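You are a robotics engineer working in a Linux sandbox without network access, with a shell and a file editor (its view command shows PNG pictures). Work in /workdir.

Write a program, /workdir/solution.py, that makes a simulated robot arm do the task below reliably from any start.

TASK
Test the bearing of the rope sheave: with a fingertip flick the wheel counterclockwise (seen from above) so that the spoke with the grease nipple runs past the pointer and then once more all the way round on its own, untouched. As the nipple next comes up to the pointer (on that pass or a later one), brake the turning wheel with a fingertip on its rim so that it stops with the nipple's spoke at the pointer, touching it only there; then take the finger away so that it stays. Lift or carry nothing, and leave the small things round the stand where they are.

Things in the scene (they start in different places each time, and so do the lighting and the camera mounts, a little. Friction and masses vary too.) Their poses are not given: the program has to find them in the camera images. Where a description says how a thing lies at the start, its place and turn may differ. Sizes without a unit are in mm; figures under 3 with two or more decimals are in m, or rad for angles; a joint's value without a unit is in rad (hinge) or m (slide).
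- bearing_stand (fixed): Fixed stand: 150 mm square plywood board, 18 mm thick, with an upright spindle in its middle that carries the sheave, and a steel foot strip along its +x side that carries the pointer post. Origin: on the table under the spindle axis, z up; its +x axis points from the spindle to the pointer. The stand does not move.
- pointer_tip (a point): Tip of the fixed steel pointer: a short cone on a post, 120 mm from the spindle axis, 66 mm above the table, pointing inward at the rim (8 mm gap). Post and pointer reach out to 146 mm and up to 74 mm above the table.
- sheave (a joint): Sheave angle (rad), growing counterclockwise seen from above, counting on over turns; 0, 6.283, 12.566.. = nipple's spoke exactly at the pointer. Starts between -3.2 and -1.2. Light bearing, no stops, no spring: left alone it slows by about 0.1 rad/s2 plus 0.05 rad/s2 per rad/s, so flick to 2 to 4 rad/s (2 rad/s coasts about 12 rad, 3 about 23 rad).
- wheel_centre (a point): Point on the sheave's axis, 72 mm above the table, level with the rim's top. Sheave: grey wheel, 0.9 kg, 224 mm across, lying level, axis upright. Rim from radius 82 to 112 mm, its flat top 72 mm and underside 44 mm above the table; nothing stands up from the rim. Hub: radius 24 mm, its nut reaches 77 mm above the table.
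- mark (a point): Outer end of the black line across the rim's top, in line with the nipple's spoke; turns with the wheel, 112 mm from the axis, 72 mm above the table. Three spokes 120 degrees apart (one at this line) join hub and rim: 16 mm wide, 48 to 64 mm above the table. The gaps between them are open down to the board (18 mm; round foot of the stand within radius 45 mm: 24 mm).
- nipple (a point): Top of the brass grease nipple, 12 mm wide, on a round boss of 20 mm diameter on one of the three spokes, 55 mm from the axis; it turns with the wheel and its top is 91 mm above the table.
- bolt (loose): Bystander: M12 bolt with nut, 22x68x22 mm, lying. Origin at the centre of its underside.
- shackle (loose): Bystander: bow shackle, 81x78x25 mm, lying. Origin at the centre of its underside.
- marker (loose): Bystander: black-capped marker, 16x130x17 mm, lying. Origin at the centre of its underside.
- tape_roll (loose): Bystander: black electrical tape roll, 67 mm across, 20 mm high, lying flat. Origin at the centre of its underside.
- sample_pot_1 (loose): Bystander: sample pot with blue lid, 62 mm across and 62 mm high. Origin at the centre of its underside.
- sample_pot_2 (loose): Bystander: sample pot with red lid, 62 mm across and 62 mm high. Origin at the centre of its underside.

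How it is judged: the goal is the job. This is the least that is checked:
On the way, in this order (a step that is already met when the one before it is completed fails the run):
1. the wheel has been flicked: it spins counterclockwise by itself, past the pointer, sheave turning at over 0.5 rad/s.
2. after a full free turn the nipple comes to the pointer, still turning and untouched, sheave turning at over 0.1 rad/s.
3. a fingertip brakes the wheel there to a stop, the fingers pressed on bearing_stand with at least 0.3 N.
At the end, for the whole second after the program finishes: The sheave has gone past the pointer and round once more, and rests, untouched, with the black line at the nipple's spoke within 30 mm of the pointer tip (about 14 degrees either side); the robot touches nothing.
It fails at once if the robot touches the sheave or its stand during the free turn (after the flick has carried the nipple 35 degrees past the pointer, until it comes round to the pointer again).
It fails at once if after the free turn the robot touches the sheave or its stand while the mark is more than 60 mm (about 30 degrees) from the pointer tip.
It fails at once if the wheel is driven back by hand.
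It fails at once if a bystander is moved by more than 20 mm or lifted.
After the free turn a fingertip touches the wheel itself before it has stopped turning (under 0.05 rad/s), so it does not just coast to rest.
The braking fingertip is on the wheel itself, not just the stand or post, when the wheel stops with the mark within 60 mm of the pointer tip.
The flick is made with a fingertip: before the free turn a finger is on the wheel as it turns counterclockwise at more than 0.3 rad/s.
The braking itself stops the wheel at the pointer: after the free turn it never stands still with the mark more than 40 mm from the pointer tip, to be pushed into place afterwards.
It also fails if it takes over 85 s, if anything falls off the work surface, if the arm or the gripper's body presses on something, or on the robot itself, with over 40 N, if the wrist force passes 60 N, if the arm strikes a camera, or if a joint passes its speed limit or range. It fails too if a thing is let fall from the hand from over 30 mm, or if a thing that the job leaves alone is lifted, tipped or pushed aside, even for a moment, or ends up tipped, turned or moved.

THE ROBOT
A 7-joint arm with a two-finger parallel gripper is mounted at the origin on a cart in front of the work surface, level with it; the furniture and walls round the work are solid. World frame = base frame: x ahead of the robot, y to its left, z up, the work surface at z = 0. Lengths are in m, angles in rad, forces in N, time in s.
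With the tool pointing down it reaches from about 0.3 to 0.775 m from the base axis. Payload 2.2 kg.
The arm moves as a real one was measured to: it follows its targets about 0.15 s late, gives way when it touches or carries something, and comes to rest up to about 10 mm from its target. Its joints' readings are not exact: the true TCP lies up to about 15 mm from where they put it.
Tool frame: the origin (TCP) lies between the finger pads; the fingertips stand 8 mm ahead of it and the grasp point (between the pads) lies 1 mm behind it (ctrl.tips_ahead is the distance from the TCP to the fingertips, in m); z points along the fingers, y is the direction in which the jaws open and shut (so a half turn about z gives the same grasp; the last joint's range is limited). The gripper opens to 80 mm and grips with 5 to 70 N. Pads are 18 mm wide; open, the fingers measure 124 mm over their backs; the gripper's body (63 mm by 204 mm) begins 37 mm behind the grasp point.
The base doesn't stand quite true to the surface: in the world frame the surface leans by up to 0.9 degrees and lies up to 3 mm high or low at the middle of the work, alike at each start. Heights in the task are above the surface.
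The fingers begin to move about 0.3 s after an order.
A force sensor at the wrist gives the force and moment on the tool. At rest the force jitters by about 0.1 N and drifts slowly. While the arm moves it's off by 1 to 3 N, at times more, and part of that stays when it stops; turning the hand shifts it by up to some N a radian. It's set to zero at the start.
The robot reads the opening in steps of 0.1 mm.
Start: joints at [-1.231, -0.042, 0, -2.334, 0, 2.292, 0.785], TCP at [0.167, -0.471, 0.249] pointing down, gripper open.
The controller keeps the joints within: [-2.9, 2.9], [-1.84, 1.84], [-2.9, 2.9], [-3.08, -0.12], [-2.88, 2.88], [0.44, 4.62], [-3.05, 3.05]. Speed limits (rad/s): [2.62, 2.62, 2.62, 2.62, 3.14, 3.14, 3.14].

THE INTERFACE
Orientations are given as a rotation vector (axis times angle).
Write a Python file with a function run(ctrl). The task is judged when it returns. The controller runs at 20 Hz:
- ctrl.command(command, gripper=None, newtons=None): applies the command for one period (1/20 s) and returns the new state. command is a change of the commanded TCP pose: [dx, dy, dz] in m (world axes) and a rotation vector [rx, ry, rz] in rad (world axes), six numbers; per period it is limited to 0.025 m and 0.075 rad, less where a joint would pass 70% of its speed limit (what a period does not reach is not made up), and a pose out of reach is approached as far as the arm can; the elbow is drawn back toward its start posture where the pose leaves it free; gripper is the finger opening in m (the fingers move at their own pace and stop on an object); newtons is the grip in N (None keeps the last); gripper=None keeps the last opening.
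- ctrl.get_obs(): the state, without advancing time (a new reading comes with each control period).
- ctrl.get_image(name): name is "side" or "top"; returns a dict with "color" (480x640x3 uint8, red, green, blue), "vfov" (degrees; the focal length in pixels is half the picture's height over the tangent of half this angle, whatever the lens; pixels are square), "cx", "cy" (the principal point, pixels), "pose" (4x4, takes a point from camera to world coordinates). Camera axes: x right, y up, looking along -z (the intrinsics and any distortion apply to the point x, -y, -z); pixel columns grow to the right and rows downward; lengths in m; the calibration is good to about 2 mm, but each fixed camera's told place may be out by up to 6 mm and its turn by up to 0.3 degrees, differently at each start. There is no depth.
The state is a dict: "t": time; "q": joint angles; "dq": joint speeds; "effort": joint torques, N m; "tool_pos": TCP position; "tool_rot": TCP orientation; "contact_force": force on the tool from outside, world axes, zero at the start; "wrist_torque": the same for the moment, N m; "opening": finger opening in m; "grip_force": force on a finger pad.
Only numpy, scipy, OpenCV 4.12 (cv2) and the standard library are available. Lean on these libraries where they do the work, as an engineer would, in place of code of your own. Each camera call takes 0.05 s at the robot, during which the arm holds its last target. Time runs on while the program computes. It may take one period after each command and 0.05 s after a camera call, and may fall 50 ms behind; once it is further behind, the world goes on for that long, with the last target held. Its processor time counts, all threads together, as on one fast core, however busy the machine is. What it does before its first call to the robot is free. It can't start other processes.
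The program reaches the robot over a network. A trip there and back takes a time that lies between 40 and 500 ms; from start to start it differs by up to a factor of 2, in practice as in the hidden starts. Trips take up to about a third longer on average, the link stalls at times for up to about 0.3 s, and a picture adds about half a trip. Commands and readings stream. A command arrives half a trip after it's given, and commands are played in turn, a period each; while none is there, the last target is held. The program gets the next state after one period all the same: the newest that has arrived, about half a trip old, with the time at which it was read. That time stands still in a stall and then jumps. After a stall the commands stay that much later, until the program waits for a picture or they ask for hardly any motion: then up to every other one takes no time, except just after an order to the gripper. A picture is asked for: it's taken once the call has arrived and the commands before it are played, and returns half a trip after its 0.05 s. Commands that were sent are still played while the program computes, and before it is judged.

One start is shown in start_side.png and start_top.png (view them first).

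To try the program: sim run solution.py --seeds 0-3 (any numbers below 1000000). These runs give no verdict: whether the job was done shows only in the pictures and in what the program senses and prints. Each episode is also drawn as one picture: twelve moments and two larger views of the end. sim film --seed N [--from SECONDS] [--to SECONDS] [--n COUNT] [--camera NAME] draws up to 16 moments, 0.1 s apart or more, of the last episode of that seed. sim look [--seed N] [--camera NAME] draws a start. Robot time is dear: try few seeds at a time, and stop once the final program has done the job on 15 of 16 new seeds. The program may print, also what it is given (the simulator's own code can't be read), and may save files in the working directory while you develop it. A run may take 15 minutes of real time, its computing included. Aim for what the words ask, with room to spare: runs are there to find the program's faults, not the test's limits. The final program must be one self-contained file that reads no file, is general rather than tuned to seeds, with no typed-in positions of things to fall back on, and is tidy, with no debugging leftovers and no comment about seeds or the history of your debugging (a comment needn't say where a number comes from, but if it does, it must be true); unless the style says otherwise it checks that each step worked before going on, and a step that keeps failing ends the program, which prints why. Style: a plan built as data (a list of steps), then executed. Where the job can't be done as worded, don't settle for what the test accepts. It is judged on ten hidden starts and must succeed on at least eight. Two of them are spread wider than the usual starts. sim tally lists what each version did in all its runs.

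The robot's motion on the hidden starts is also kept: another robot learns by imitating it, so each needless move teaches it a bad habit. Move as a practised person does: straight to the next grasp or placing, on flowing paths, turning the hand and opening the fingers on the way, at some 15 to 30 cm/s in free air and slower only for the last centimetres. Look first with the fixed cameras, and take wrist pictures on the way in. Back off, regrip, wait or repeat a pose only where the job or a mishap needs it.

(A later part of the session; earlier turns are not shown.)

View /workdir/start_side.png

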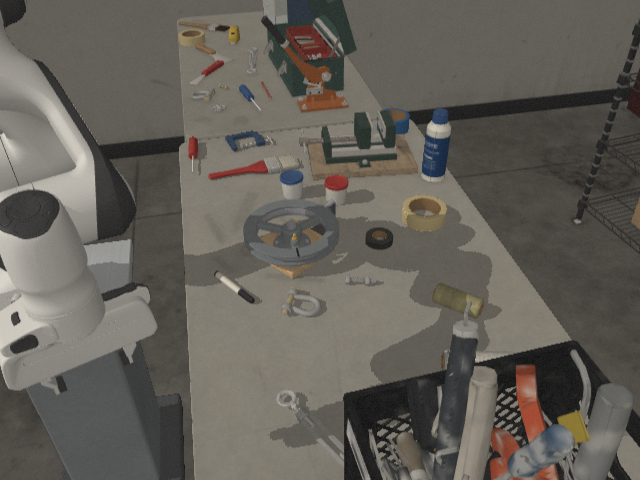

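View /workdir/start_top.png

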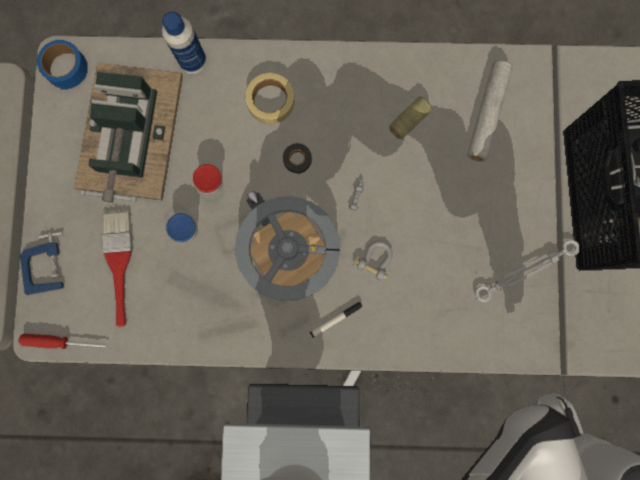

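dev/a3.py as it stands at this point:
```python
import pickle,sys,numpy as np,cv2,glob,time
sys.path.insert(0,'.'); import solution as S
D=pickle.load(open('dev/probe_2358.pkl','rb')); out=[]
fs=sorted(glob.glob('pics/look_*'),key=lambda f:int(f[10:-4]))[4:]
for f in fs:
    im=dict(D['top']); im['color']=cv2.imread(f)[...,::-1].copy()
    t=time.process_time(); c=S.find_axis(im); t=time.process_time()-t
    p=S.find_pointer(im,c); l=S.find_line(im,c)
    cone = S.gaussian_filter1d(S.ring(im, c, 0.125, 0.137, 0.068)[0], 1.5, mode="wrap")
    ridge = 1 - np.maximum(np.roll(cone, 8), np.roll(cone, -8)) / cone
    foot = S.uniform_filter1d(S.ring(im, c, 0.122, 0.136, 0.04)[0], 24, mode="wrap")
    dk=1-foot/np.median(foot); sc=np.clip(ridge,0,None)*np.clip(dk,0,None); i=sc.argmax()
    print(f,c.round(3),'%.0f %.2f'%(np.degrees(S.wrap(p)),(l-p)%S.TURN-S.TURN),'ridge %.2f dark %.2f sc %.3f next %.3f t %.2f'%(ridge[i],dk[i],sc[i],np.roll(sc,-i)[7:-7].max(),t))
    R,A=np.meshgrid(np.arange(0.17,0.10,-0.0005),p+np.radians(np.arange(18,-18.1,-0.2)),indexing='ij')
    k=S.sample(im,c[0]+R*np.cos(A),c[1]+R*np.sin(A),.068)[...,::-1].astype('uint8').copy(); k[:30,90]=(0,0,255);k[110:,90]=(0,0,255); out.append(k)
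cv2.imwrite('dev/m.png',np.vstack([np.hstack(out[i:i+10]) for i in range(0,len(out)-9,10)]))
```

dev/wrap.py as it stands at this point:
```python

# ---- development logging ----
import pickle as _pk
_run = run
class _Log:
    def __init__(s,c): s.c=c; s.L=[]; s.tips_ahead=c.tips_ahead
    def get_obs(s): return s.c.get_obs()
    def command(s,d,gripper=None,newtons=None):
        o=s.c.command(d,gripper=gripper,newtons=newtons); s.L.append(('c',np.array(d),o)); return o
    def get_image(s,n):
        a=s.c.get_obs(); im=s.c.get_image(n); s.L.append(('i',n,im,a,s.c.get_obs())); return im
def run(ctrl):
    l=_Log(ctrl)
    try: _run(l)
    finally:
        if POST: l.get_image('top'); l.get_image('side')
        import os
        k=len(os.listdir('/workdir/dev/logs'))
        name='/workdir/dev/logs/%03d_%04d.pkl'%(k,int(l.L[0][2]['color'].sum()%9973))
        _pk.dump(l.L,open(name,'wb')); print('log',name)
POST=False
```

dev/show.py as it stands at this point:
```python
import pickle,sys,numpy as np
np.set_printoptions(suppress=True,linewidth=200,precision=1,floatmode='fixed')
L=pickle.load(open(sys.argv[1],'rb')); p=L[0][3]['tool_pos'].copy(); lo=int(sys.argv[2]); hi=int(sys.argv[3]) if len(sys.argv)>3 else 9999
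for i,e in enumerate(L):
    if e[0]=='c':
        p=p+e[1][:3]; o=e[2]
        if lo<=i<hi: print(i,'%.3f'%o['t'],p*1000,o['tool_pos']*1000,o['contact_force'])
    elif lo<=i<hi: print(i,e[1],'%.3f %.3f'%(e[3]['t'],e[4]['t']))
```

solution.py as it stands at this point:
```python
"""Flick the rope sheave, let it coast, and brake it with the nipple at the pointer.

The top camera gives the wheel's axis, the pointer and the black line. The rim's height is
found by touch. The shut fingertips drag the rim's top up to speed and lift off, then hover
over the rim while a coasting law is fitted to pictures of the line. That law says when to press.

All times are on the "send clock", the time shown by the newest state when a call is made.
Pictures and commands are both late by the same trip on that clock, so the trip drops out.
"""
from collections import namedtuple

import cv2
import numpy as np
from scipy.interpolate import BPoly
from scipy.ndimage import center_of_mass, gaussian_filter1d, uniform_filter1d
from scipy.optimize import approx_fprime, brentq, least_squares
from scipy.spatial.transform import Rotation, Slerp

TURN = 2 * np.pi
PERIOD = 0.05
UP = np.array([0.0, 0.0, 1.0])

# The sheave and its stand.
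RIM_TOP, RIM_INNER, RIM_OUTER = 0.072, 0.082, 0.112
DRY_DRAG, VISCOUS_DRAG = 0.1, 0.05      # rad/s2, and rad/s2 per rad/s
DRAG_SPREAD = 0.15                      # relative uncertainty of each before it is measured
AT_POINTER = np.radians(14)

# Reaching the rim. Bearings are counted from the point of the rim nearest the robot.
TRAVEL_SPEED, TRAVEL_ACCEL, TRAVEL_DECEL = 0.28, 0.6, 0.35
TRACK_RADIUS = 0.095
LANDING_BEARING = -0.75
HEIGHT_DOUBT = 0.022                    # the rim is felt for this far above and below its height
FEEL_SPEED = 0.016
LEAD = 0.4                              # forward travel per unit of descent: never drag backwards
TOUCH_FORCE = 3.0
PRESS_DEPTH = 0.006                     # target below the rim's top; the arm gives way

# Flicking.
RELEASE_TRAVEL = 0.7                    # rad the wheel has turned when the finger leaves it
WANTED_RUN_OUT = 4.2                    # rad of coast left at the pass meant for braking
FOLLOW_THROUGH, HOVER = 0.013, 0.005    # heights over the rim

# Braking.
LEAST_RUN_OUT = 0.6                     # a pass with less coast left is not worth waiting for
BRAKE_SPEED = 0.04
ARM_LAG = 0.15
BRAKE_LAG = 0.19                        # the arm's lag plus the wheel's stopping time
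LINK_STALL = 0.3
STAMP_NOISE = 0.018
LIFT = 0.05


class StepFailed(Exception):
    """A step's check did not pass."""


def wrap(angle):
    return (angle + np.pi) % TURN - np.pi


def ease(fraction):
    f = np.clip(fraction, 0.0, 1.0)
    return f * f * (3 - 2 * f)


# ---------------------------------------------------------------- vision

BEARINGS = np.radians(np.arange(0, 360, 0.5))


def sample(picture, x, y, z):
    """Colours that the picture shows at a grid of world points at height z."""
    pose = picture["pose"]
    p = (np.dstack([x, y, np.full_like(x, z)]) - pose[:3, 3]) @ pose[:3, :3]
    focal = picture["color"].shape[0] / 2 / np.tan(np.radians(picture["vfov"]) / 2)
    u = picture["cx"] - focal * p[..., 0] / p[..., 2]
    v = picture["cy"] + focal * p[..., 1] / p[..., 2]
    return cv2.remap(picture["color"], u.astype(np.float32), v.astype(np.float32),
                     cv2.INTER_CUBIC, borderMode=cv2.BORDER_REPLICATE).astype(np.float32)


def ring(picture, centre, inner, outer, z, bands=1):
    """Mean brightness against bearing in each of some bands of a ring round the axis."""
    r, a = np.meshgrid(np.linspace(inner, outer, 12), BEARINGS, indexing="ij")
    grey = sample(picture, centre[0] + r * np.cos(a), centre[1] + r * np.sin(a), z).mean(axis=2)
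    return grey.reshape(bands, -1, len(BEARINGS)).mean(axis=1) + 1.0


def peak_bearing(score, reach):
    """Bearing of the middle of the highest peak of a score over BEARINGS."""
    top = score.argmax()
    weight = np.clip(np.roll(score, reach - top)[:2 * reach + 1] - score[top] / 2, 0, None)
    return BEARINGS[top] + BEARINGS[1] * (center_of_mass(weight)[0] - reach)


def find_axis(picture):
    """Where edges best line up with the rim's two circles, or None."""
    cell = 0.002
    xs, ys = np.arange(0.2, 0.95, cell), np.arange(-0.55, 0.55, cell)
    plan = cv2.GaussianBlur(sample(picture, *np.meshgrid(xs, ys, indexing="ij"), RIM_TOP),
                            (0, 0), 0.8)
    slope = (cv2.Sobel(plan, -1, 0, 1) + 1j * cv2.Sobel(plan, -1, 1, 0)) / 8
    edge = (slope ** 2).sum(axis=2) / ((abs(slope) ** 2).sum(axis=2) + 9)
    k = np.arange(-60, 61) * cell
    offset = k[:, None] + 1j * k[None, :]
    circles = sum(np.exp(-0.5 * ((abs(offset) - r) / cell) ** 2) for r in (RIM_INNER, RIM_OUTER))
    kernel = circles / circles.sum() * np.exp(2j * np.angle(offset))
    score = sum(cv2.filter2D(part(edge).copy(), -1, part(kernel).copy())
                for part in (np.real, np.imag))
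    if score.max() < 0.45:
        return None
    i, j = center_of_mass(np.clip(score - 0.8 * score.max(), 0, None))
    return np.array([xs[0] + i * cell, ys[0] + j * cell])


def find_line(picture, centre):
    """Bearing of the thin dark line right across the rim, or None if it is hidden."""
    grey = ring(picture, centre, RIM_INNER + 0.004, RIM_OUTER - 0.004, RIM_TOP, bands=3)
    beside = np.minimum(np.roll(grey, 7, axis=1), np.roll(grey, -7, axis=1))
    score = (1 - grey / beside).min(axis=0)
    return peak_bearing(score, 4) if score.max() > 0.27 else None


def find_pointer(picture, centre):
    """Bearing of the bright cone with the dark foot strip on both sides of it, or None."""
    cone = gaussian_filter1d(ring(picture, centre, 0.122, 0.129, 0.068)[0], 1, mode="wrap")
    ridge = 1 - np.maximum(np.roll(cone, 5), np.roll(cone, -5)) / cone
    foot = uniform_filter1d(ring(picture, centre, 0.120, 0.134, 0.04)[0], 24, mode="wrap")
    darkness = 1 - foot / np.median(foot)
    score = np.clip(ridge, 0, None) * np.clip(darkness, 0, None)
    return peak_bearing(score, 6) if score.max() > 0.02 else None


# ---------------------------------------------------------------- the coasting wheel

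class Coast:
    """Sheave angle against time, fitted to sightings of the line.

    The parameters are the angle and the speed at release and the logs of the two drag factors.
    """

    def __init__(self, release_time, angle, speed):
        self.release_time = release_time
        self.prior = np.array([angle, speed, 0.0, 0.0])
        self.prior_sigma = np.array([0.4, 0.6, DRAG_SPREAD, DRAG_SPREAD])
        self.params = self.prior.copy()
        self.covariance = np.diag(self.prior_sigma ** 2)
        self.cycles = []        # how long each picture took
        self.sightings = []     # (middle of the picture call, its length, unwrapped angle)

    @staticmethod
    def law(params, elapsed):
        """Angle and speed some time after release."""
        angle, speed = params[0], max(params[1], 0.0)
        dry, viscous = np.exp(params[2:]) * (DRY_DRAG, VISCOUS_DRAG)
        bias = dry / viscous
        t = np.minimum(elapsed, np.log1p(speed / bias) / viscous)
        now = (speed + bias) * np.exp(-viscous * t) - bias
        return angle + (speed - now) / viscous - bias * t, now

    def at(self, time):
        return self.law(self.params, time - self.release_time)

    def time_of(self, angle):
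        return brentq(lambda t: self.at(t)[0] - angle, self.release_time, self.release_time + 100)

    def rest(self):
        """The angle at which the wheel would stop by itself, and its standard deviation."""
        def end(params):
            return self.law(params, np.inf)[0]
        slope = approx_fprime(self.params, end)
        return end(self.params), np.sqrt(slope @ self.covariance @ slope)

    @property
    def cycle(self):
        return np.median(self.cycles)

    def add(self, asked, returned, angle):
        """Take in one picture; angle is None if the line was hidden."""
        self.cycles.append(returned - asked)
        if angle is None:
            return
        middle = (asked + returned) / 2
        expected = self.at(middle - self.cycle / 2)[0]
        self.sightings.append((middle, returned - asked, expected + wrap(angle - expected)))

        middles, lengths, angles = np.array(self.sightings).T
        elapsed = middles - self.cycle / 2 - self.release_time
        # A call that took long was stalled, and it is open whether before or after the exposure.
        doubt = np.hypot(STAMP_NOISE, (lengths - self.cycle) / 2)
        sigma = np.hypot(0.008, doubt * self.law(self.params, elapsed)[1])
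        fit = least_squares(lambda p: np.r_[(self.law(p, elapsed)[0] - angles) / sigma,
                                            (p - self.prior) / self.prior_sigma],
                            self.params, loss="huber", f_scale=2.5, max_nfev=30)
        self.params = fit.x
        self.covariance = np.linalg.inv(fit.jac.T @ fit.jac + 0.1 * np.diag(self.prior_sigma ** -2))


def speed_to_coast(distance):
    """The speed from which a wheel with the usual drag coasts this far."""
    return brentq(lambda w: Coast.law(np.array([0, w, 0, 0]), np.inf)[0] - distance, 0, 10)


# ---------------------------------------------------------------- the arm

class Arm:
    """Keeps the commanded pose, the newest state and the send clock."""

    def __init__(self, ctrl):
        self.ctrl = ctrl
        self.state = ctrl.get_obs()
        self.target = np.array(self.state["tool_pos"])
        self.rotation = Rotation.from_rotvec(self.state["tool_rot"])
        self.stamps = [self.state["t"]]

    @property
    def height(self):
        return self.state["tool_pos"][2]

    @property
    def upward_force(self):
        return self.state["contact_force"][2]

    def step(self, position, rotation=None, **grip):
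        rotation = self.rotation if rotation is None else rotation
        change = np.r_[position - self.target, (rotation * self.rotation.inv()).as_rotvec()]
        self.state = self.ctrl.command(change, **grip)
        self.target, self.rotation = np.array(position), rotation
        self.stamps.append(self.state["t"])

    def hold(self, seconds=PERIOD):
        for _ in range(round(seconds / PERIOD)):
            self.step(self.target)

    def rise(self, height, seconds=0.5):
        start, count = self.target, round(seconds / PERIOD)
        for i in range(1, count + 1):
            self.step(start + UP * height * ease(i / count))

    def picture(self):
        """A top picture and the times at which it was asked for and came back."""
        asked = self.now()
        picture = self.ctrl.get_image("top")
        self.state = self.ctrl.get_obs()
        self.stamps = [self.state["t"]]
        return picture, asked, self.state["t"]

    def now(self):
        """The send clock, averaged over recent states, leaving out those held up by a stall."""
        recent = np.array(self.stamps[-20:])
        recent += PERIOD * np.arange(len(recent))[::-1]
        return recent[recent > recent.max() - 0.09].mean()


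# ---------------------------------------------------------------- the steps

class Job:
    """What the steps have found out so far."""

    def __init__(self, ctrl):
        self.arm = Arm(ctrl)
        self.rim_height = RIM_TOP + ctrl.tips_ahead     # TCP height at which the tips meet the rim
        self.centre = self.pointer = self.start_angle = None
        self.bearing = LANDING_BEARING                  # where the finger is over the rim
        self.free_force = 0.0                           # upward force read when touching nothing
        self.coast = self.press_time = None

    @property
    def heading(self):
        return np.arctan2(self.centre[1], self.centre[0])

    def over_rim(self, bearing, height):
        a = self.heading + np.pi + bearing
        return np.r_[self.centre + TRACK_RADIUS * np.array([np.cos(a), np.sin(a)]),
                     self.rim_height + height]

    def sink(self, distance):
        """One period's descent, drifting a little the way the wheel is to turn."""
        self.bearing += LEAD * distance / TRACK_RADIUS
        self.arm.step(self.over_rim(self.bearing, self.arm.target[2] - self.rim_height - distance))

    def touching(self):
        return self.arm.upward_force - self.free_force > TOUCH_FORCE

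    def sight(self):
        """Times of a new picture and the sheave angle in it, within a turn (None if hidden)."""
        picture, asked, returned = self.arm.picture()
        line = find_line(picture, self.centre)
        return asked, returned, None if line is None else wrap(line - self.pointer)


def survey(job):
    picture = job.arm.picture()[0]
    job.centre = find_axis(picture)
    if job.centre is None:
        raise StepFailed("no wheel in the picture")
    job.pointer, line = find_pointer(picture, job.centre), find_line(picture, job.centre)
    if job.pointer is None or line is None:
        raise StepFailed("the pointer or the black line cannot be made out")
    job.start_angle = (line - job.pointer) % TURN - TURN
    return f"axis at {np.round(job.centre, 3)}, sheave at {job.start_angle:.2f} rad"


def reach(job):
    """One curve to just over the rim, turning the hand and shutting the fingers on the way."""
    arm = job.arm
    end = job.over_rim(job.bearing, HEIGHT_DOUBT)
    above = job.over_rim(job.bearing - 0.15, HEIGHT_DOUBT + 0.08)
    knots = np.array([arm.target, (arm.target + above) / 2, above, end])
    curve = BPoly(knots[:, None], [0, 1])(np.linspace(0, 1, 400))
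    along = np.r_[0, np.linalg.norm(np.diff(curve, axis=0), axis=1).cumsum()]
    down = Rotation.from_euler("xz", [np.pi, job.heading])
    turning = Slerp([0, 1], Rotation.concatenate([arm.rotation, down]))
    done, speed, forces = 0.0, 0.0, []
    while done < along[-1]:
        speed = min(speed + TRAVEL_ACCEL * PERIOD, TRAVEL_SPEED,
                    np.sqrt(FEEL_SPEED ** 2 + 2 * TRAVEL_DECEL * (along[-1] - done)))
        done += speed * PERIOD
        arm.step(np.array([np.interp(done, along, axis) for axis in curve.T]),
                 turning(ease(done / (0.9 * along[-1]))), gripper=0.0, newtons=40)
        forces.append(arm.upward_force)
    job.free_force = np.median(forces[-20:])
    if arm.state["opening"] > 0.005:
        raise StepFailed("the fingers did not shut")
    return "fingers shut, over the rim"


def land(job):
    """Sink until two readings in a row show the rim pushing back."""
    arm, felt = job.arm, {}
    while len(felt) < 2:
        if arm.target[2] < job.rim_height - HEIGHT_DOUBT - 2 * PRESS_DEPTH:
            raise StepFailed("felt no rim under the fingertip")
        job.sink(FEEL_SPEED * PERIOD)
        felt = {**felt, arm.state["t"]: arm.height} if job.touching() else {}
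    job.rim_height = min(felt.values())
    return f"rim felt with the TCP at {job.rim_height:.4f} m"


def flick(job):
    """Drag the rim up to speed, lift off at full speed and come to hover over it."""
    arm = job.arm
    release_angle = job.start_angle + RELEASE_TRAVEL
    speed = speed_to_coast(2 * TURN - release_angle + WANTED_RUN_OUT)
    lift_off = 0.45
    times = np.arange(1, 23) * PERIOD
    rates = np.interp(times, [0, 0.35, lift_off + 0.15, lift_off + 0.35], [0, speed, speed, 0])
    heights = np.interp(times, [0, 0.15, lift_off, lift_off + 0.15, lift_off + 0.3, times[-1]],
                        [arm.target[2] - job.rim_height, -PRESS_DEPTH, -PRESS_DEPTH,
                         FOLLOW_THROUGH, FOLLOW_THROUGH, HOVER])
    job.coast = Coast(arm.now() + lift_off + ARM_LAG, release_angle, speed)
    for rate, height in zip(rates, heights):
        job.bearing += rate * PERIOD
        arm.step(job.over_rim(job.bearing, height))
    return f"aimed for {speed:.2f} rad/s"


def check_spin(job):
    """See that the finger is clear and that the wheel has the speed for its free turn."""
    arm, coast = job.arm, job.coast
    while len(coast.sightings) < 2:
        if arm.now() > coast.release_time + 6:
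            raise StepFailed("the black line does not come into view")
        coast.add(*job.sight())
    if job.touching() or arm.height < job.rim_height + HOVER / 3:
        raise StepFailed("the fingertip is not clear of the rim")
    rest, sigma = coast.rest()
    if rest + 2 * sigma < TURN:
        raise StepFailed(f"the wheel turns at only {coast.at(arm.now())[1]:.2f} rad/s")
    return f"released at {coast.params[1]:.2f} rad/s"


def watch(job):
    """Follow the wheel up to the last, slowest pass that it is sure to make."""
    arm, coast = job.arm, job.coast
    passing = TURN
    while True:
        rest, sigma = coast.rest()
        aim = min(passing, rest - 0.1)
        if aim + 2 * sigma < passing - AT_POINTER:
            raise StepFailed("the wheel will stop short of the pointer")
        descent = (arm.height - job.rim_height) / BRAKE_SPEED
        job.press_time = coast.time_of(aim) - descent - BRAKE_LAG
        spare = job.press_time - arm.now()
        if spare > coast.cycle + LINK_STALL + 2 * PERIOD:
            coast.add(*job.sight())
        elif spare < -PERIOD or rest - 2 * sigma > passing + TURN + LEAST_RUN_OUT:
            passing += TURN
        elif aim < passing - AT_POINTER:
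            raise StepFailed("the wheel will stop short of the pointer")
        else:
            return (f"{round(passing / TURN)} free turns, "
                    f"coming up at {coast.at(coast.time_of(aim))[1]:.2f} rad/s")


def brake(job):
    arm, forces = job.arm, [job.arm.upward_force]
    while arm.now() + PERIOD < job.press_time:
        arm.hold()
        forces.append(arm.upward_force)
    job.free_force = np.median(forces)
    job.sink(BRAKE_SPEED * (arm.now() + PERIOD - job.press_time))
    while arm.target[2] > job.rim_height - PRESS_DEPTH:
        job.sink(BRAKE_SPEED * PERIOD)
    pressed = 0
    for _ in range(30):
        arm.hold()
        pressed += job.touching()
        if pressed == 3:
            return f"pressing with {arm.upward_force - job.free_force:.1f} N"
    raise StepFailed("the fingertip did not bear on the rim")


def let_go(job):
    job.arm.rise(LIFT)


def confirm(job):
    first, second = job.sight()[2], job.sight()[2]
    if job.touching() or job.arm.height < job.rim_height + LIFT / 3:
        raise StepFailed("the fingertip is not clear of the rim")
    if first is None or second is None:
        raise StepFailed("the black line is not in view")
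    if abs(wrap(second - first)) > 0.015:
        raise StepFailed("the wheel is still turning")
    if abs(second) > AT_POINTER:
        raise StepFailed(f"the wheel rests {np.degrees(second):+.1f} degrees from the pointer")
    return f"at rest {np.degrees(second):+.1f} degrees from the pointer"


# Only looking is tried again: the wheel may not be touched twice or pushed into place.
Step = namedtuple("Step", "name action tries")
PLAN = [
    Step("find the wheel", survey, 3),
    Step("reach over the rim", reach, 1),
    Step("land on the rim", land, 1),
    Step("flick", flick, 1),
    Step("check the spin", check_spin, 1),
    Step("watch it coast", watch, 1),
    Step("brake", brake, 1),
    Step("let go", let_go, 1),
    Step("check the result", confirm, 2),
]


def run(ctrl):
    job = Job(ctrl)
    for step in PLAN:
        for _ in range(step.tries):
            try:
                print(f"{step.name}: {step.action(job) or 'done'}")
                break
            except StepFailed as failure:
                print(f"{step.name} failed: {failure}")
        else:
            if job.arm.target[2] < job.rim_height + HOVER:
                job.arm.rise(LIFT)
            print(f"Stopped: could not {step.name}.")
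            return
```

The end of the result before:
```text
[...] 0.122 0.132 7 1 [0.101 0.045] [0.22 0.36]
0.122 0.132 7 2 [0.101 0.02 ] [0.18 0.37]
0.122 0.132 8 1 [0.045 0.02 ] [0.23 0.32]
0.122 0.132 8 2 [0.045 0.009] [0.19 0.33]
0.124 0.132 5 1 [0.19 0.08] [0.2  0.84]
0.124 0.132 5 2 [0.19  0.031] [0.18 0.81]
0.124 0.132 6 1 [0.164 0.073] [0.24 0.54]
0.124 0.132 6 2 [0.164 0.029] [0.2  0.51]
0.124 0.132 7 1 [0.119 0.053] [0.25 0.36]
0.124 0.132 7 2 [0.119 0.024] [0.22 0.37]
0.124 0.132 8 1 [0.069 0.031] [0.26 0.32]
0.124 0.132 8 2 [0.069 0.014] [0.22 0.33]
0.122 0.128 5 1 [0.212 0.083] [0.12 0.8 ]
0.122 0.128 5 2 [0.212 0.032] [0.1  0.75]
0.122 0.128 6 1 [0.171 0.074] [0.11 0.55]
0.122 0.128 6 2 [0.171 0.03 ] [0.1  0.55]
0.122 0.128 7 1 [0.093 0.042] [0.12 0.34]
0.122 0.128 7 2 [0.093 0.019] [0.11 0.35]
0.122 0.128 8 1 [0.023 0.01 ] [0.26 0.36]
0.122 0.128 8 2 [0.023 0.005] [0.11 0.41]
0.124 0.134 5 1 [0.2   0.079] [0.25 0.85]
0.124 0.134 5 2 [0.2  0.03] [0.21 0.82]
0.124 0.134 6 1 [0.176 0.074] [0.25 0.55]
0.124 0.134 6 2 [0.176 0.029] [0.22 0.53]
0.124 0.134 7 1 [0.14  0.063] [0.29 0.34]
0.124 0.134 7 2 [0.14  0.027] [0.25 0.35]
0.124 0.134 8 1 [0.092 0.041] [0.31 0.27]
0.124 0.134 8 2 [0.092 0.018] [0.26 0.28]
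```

```bash
cd /workdir; python3 - <<'E'
s=open('solution.py').read()
s=s.replace('0.125, 0.137, 0.068)[0], 1.5, mode','0.122, 0.129, 0.068)[0], 1, mode').replace('np.roll(cone, 8), np.roll(cone, -8)','np.roll(cone, 5), np.roll(cone, -5)').replace('0.122, 0.136, 0.04','0.120, 0.134, 0.04')
open('solution.py','w').write(s)
w=open('dev/wrap.py').read()
w=w.replace("def run(ctrl):","_J=[]\n_Job=Job\ndef Job(c):\n    j=_Job(c); _J.append(j); return j\ndef run(ctrl):").replace("_pk.dump(l.L,open(name,'wb'))","j=_J[0]; l.L.append(('j',dict(centre=j.centre,pointer=j.pointer,rim=j.rim_height,press=j.press_time,start=j.start_angle,coast=j.coast and j.coast.__dict__))); _pk.dump(l.L,open(name,'wb'))")
open('dev/wrap.py','w').write(w)
s=open('dev/show.py').read().replace("elif lo<=i<hi:","elif e[0]=='i' and lo<=i<hi:"); open('dev/show.py','w').write(s)
E
cat solution.py dev/wrap.py > dev/try.py; sim run dev/try.py --seeds 2-4
```

```text
seed 2: ran (13.37 s, 0.06 s of it while the program computed)
  peaks (forces smoothed over 0.04 s; joint_speed as a share of its limit): {'wrist_N': 16.0, 'joint_speed': 0.2}
  printed:
    find the wheel: axis at [ 0.594 -0.204], sheave at -1.99 rad
    reach over the rim: fingers shut, over the rim
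    land on the rim: rim felt with the TCP at 0.0878 m
    flick: aimed for 2.54 rad/s
    check the spin: released at 1.83 rad/s
    watch it coast: 1 free turns, coming up at 1.05 rad/s
    brake: pressing with 5.7 N
    let go: done
    check the result: at rest +13.2 degrees from the pointer
    log /workdir/dev/logs/002_2798.pkl
seed 3: ran (26.68 s, 0.12 s of it while the program computed)
  peaks (forces smoothed over 0.04 s; joint_speed as a share of its limit): {'wrist_N': 15.8, 'joint_speed': 0.23}
  printed:
    find the wheel: axis at [ 0.557 -0.027], sheave at -3.02 rad
    reach over the rim: fingers shut, over the rim
    land on the rim: rim felt with the TCP at 0.0868 m
    flick: aimed for 2.64 rad/s
    check the spin: released at 3.15 rad/s
    watch it coast: 5 free turns, coming up at 0.57 rad/s
    brake: pressing with 6.3 N
    let go: done
    check the result: at rest +5.5 degrees from the pointer
    log /workdir/dev/logs/004_0291.pkl
seed 4: ran (22.58 s, 0.05 s of it while the program computed)
  peaks (forces smoothed over 0.04 s; joint_speed as a share of its limit): {'wrist_N': 17.61, 'joint_speed': 0.23}
  printed:
    find the wheel: axis at [ 0.565 -0.03 ], sheave at -1.98 rad
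    reach over the rim: fingers shut, over the rim
    land on the rim: rim felt with the TCP at 0.0868 m
    flick: aimed for 2.54 rad/s
    check the spin: released at 2.61 rad/s
    watch it coast: 4 free turns, coming up at 0.87 rad/s
    brake: pressing with 8.8 N
    let go: done
    check the result: at rest +4.5 degrees from the pointer
    log /workdir/dev/logs/003_7182.pkl
seed 2 drawn, picture: /workdir/pics/film_7_2.png
seed 3 drawn, picture: /workdir/pics/film_7_3.png
seed 4 drawn, picture: /workdir/pics/film_7_4.png
3 run
```

```bash
cd /workdir; cat > dev/a5.py <<'E'
import pickle,sys,numpy as np
sys.path.insert(0,'.'); import solution as S
np.set_printoptions(suppress=True,linewidth=220,precision=3)
for f in sys.argv[1:]:
    L=pickle.load(open(f,'rb')); J=L[-1][1]; C=S.Coast(0,0,0); C.__dict__.update(J['coast'])
    m,l,a=np.array(C.sightings).T
    print(f,'n',len(m),'cycle %.3f'%C.cycle,'max %.2f'%max(C.cycles),'par',C.params[:2],np.exp(C.params[2:]),'prior',C.prior[:2],'rest',np.array(C.rest()))
    th,w=C.at(m-C.cycle/2); print('   resid ms',((a-th)/w*1000).round(0))
    cs=[e[2] for e in L if e[0]=='c']; 
    k=[i for i,e in enumerate(L) if e[0]=='c' and e[2]['t']>J['press']]
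    f0=L[k[0]][2]['contact_force'][2]; tc=[L[i][2]['t'] for i in k if L[i][2]['contact_force'][2]-f0>2.5]
    gap=L[k[0]][2]['tool_pos'][2]-J['rim']; trip=(C.cycle-.05)/1.5
    last=[e for e in L if e[0]=='i' and e[1]=='top'][-1]; ang=S.wrap(S.find_line(last[2],J['centre'])-J['pointer']); w=C.at(J['press']+.4)[1]
    print('   gap %.1f contact after press-trip %.3f  lag %.3f; final %.1f deg = %.3f s at w=%.2f'%(gap*1000,tc[0]-J['press']-trip,tc[0]-J['press']-trip-gap/S.BRAKE_SPEED,np.degrees(ang),ang/w,w))
    st=[(round(a[2]['t'],1),round(b[2]['t']-a[2]['t'],2)) for a,b in zip(L,L[1:]) if a[0]==b[0]=='c' and b[2]['t']-a[2]['t']>.14]; print('   jumps',st)
E
python3 dev/a5.py dev/logs/00[234]*; python3 dev/show.py dev/logs/002* 78;  python3 dev/show.py dev/logs/004* 78 125
```

```text
dev/logs/002_2798.pkl n 7 cycle 0.333 max 0.47 par [-1.429  1.926] [0.958 0.966] prior [-1.29   2.544] rest [10.581  0.941]
   resid ms [ 69.  10.  -5.   4. -24.  -6.  20.]
   gap 6.5 contact after press-trip 0.495  lag 0.333; final 13.2 deg = 0.221 s at w=1.04
   jumps [(4.7, 0.19)]
dev/logs/003_7182.pkl n 30 cycle 0.292 max 0.47 par [-1.798  3.109] [0.809 0.804] prior [-1.284  2.544] rest [28.777  0.254]
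   resid ms [ 78.   5.  -0.  -7.   6.   5.  -4. -15.  -3.   6.   9.   7.  14.  -4.  -5. -10. -25.  -4.   9.  45.  18. -15.  -8.   3.  -4. -30.  -2.   3. -13.  13.]
   gap 6.5 contact after press-trip 0.416  lag 0.253; final 4.5 deg = 0.092 s at w=0.86
   jumps [(4.0, 0.2)]
dev/logs/004_0291.pkl n 39 cycle 0.279 max 0.47 par [-2.293  3.405] [0.82 0.78] prior [-2.321  2.636] rest [33.092  0.102]
   resid ms [ 16.  -4.  -8.   3.  30.   5.  -3.  10.  -5.   4. -16.   6.  -8.  -0.  -2.  -2.  -2.  -9. -11.  -4.  13.  -3.   9.  24.   5.   9.  -4.   1.  -5.   1.   3.   2.  -1.  -7. -10.  -7.  -6. -12.  27.]
   gap 6.5 contact after press-trip 0.503  lag 0.340; final 5.5 deg = 0.171 s at w=0.56
   jumps []
78 4.242 [ 541.4 -124.8   79.6] [ 540.1 -124.3   87.8] [-2.0  0.7  7.8]
79 4.283 [ 541.1 -124.9   78.8] [ 540.4 -124.0   87.8] [0.7 0.5 4.6]
80 4.325 [ 539.7 -125.9   79.8] [ 540.7 -123.9   87.8] [0.1 0.6 3.4]
81 4.375 [ 536.9 -127.9   80.8] [ 540.8 -123.8   87.7] [-1.2  1.4  6.3]
82 4.425 [ 532.8 -131.1   81.8] [ 540.9 -123.7   87.7] [-1.5  1.8  7.8]
83 4.458 [ 527.7 -135.8   81.8] [ 541.0 -123.7   87.7] [-1.4  2.1  8.5]
84 4.508 [ 521.7 -142.0   81.8] [ 541.2 -123.6   87.6] [-1.8  2.5  9.6]
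85 4.583 [ 515.4 -150.2   81.8] [ 541.3 -123.4   87.6] [-1.7  2.2 11.3]
86 4.642 [ 509.2 -160.6   81.8] [ 541.5 -123.4   87.6] [-2.0  3.4 13.1]
87 4.692 [ 504.4 -171.7   81.8] [ 541.2 -123.6   87.6] [-1.6  4.1 13.1]
88 4.733 [ 501.0 -183.3   81.8] [ 540.4 -124.2   87.6] [-0.7  5.0 13.2]
89 4.733 [ 499.2 -195.2   88.1] [ 540.4 -124.2   87.6] [-0.7  5.0 13.2]
90 4.733 [ 498.8 -207.3   94.4] [ 540.4 -124.2   87.6] [-0.7  5.0 13.2]
91 4.733 [ 500.0 -219.3  100.8] [ 540.4 -124.2   87.6] [-0.7  5.0 13.2]
92 4.925 [ 501.9 -228.2  100.8] [ 524.8 -138.2   87.6] [-4.5  7.4 13.6]
93 4.975 [ 503.6 -233.9  100.8] [ 517.8 -146.7   87.7] [-5.0  6.6 10.9]
94 5.033 [ 504.6 -236.8  100.8] [ 509.7 -159.2   87.8] [-5.6  2.2  9.1]
95 5.083 [ 504.6 -236.8   99.6] [ 504.5 -169.5   87.8] [-4.0  0.1  8.3]
96 5.133 [ 504.6 -236.8   98.5] [ 501.2 -178.0   87.9] [-4.0  0.4  9.0]
97 5.150 [ 504.6 -236.8   97.3] [ 500.4 -180.6   88.0] [-3.4  0.4  5.6]
98 5.200 [ 504.6 -236.8   96.2] [ 498.2 -188.6   88.3] [ 0.5  0.8 -2.0]
99 5.258 [ 504.6 -236.8   95.0] [ 496.4 -199.6   89.8] [ 0.1  1.7 -0.3]
100 5.342 [ 504.6 -236.8   93.9] [ 497.6 -218.8   95.6] [-0.2 -0.2 -0.8]
101 5.383 [ 504.6 -236.8   92.8] [ 498.8 -227.8   99.0] [-0.1 -0.2 -0.8]
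102 top 5.383 5.842
103 top 5.842 6.192
104 top 6.192 6.525
105 top 6.525 6.900
106 top 6.900 7.233
107 top 7.233 7.550
108 top 7.550 7.875
109 top 7.875 8.192
110 top 8.192 8.658
111 top 8.658 8.950
112 top 8.950 9.325
113 9.367 [ 504.6 -236.8   92.8] [ 501.1 -236.9   94.3] [-0.1  0.3 -0.1]
114 9.417 [ 504.6 -236.8   92.8] [ 501.1 -236.9   94.3] [-0.1  0.1  0.0]
115 9.450 [ 504.6 -236.8   92.8] [ 501.1 -236.9   94.2] [-0.1  0.3 -0.1]
116 9.533 [ 504.6 -236.8   92.8] [ 501.1 -236.9   94.2] [0.1 0.1 0.2]
117 9.583 [ 504.6 -236.8   92.8] [ 501.1 -236.9   94.2] [0.1 0.2 0.1]
118 9.617 [ 504.6 -236.8   92.8] [ 501.1 -236.9   94.2] [ 0.0  0.2 -0.0]
119 9.617 [ 504.6 -236.8   92.8] [ 501.1 -236.9   94.2] [ 0.0  0.2 -0.0]
120 9.717 [ 504.6 -236.8   92.8] [ 501.1 -236.8   94.2] [0.2 0.1 0.3]
121 9.783 [ 504.6 -236.8   92.8] [ 501.1 -236.8   94.2] [-0.0  0.1  0.1]
122 9.833 [ 504.8 -237.4   91.1] [ 501.1 -236.8   94.2] [0.1 0.1 0.1]
123 9.883 [ 505.1 -238.2   89.1] [ 501.2 -236.8   94.2] [ 0.1  0.3 -0.0]
124 9.892 [ 505.4 -238.9   87.1] [ 501.2 -236.8   94.2] [-0.0  0.2 -0.0]
125 9.925 [ 505.7 -239.7   85.1] [ 501.2 -236.8   94.2] [-0.1  0.1  0.0]
126 10.025 [ 506.0 -240.4   83.1] [ 501.2 -236.8   94.2] [-0.1  0.4  0.2]
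127 10.083 [ 506.3 -241.1   81.1] [ 501.2 -236.7   94.2] [0.0 0.1 0.2]
128 10.125 [ 506.3 -241.1   81.1] [ 501.2 -236.7   94.3] [ 0.0 -0.0  0.1]
129 10.142 [ 506.3 -241.1   81.1] [ 501.2 -236.7   94.2] [ 0.0  0.2 -0.0]
130 10.192 [ 506.3 -241.1   81.1] [ 501.3 -236.6   94.2] [-0.0 -0.0  0.1]
131 10.250 [ 506.3 -241.1   81.1] [ 501.1 -236.5   93.9] [ 0.1 -0.3  0.4]
132 10.333 [ 506.3 -241.1   81.1] [ 500.6 -236.7   92.3] [ 0.3 -0.0  0.1]
133 10.375 [ 506.3 -241.1   81.1] [ 500.3 -237.1   90.9] [-0.6 -0.0  0.4]
134 10.425 [ 506.3 -241.1   81.1] [ 500.1 -237.6   89.0] [-0.4 -0.0  0.2]
135 10.458 [ 506.3 -241.1   81.1] [ 500.4 -238.6   88.3] [-5.9 -0.6 14.1]
136 10.508 [ 506.3 -241.1   81.1] [ 501.0 -240.5   88.7] [ 0.2 -0.5  0.9]
137 10.550 [ 506.3 -241.1   81.1] [ 501.4 -241.4   88.4] [-2.2 -1.4  5.0]
138 10.633 [ 506.3 -241.1   81.1] [ 501.7 -242.3   88.5] [-0.1 -0.9  2.8]
139 10.683 [ 506.3 -241.1   81.1] [ 501.8 -242.3   88.4] [-2.4 -0.8  5.7]
140 10.733 [ 506.3 -241.1   82.5] [ 501.8 -242.3   88.4] [-2.0 -0.6  5.9]
141 10.783 [ 506.3 -241.1   86.3] [ 501.8 -242.3   88.4] [-1.8 -0.6  6.3]
142 10.833 [ 506.3 -241.1   91.9] [ 501.8 -242.3   88.4] [-2.1 -0.7  6.6]
143 10.883 [ 506.3 -241.1   98.7] [ 501.8 -242.3   88.4] [-2.1 -0.9  6.3]
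144 10.925 [ 506.3 -241.1  106.1] [ 501.8 -242.3   88.4] [-1.9 -0.9  6.5]
145 10.975 [ 506.3 -241.1  113.5] [ 501.8 -242.3   88.4] [-1.8 -0.8  6.5]
146 11.025 [ 506.3 -241.1  120.3] [ 501.8 -242.3   88.4] [-1.9 -0.7  6.5]
147 11.075 [ 506.3 -241.1  125.9] [ 501.8 -242.3   88.4] [-2.0 -0.8  6.4]
148 11.125 [ 506.3 -241.1  129.7] [ 501.9 -242.4   88.5] [-2.2 -0.8  5.0]
149 11.183 [ 506.3 -241.1  131.1] [ 502.1 -242.5   88.6] [-1.4 -0.6  1.2]
150 top 11.183 11.617
151 top 11.617 11.975
78 4.158 [485.7  36.3  84.4] [484.0  36.2  92.1] [ 0.1 -0.1 -0.3]
79 4.208 [485.5  36.0  83.6] [483.9  35.9  91.2] [ 0.4  0.1 -0.2]
80 4.258 [485.3  35.8  82.8] [483.8  35.6  90.4] [ 0.0 -0.1 -0.2]
81 4.308 [485.1  35.5  82.0] [483.6  35.4  89.6] [-0.0 -0.2 -0.0]
82 4.342 [484.9  35.3  81.2] [483.5  35.2  89.1] [-0.4 -0.4 -0.4]
83 4.392 [484.6  35.1  80.4] [483.3  34.9  88.3] [-0.5 -0.2  0.0]
84 4.450 [484.4  34.8  79.6] [483.1  34.6  87.3] [-0.6 -0.1  0.2]
85 4.492 [484.2  34.6  78.8] [483.0  34.4  86.8] [-5.8  2.3 12.9]
86 4.525 [484.0  34.3  78.0] [483.0  34.7  86.8] [-1.3  0.8  5.8]
87 4.583 [482.9  32.9  78.9] [483.3  35.1  86.8] [-1.7  1.1  5.2]
88 4.642 [480.7  30.1  79.9] [483.3  35.2  86.7] [-3.7  1.8  9.5]
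89 4.692 [477.6  25.7  80.8] [483.5  35.3  86.7] [-3.5  1.9 11.1]
90 4.742 [473.9  19.6  80.8] [483.6  35.5  86.7] [-4.1  2.1 12.1]
91 4.800 [469.9  11.6  80.8] [483.7  35.7  86.7] [-4.9  2.3 14.1]
92 4.842 [466.2   1.6  80.8] [483.8  35.8  86.7] [-4.8  2.8 14.2]
93 4.892 [463.2 -10.6  80.8] [483.6  35.6  86.7] [-4.0  3.9 13.8]
94 4.950 [461.9 -23.1  80.8] [483.0  34.6  86.7] [-4.1  4.6 13.4]
95 4.992 [462.3 -35.6  80.8] [482.0  33.0  86.6] [-4.1  5.1 14.3]
96 5.050 [464.3 -47.9  87.1] [479.5  28.8  86.6] [-3.4  4.9 14.7]
97 5.083 [467.9 -59.9  93.5] [477.6  25.2  86.7] [-2.5  4.4 14.2]
98 5.125 [473.0 -71.3  99.8] [474.9  19.3  86.7] [-2.4  4.7 13.4]
99 5.167 [477.8 -79.4  99.8] [471.8  11.5  86.7] [-2.9  4.5 13.1]
100 5.242 [481.5 -84.4  99.8] [466.9  -7.0  86.8] [-1.8  0.5 11.6]
101 5.292 [483.4 -86.9  99.8] [465.3 -21.8  87.0] [0.7 0.7 2.6]
102 5.317 [483.4 -86.9  98.7] [465.0 -29.5  87.0] [ 1.7 -1.0  1.9]
103 5.383 [483.4 -86.9  97.5] [464.9 -50.0  87.9] [ 0.4 -0.5 -0.3]
104 5.458 [483.4 -86.9  96.4] [469.0 -70.3  91.8] [-1.1 -0.9 -0.7]
105 5.508 [483.4 -86.9  95.2] [473.5 -80.9  95.5] [-0.5 -2.3 -1.3]
106 5.558 [483.4 -86.9  94.1] [477.6 -88.0  99.0] [ 1.4 -2.6 -0.4]
107 5.608 [483.4 -86.9  92.9] [480.4 -91.5 101.4] [ 0.8 -2.1  0.9]
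108 5.658 [483.4 -86.9  91.8] [481.9 -92.0 102.4] [ 0.4 -0.6  0.7]
109 top 5.658 5.958
110 top 5.958 6.217
111 top 6.217 6.483
112 top 6.483 6.775
113 top 6.775 7.083
114 top 7.083 7.317
115 top 7.317 7.650
116 top 7.650 7.950
117 top 7.950 8.217
118 top 8.217 8.525
119 top 8.525 8.808
120 top 8.808 9.092
121 top 9.092 9.375
122 top 9.375 9.650
123 top 9.650 9.942
124 top 9.942 10.208
```

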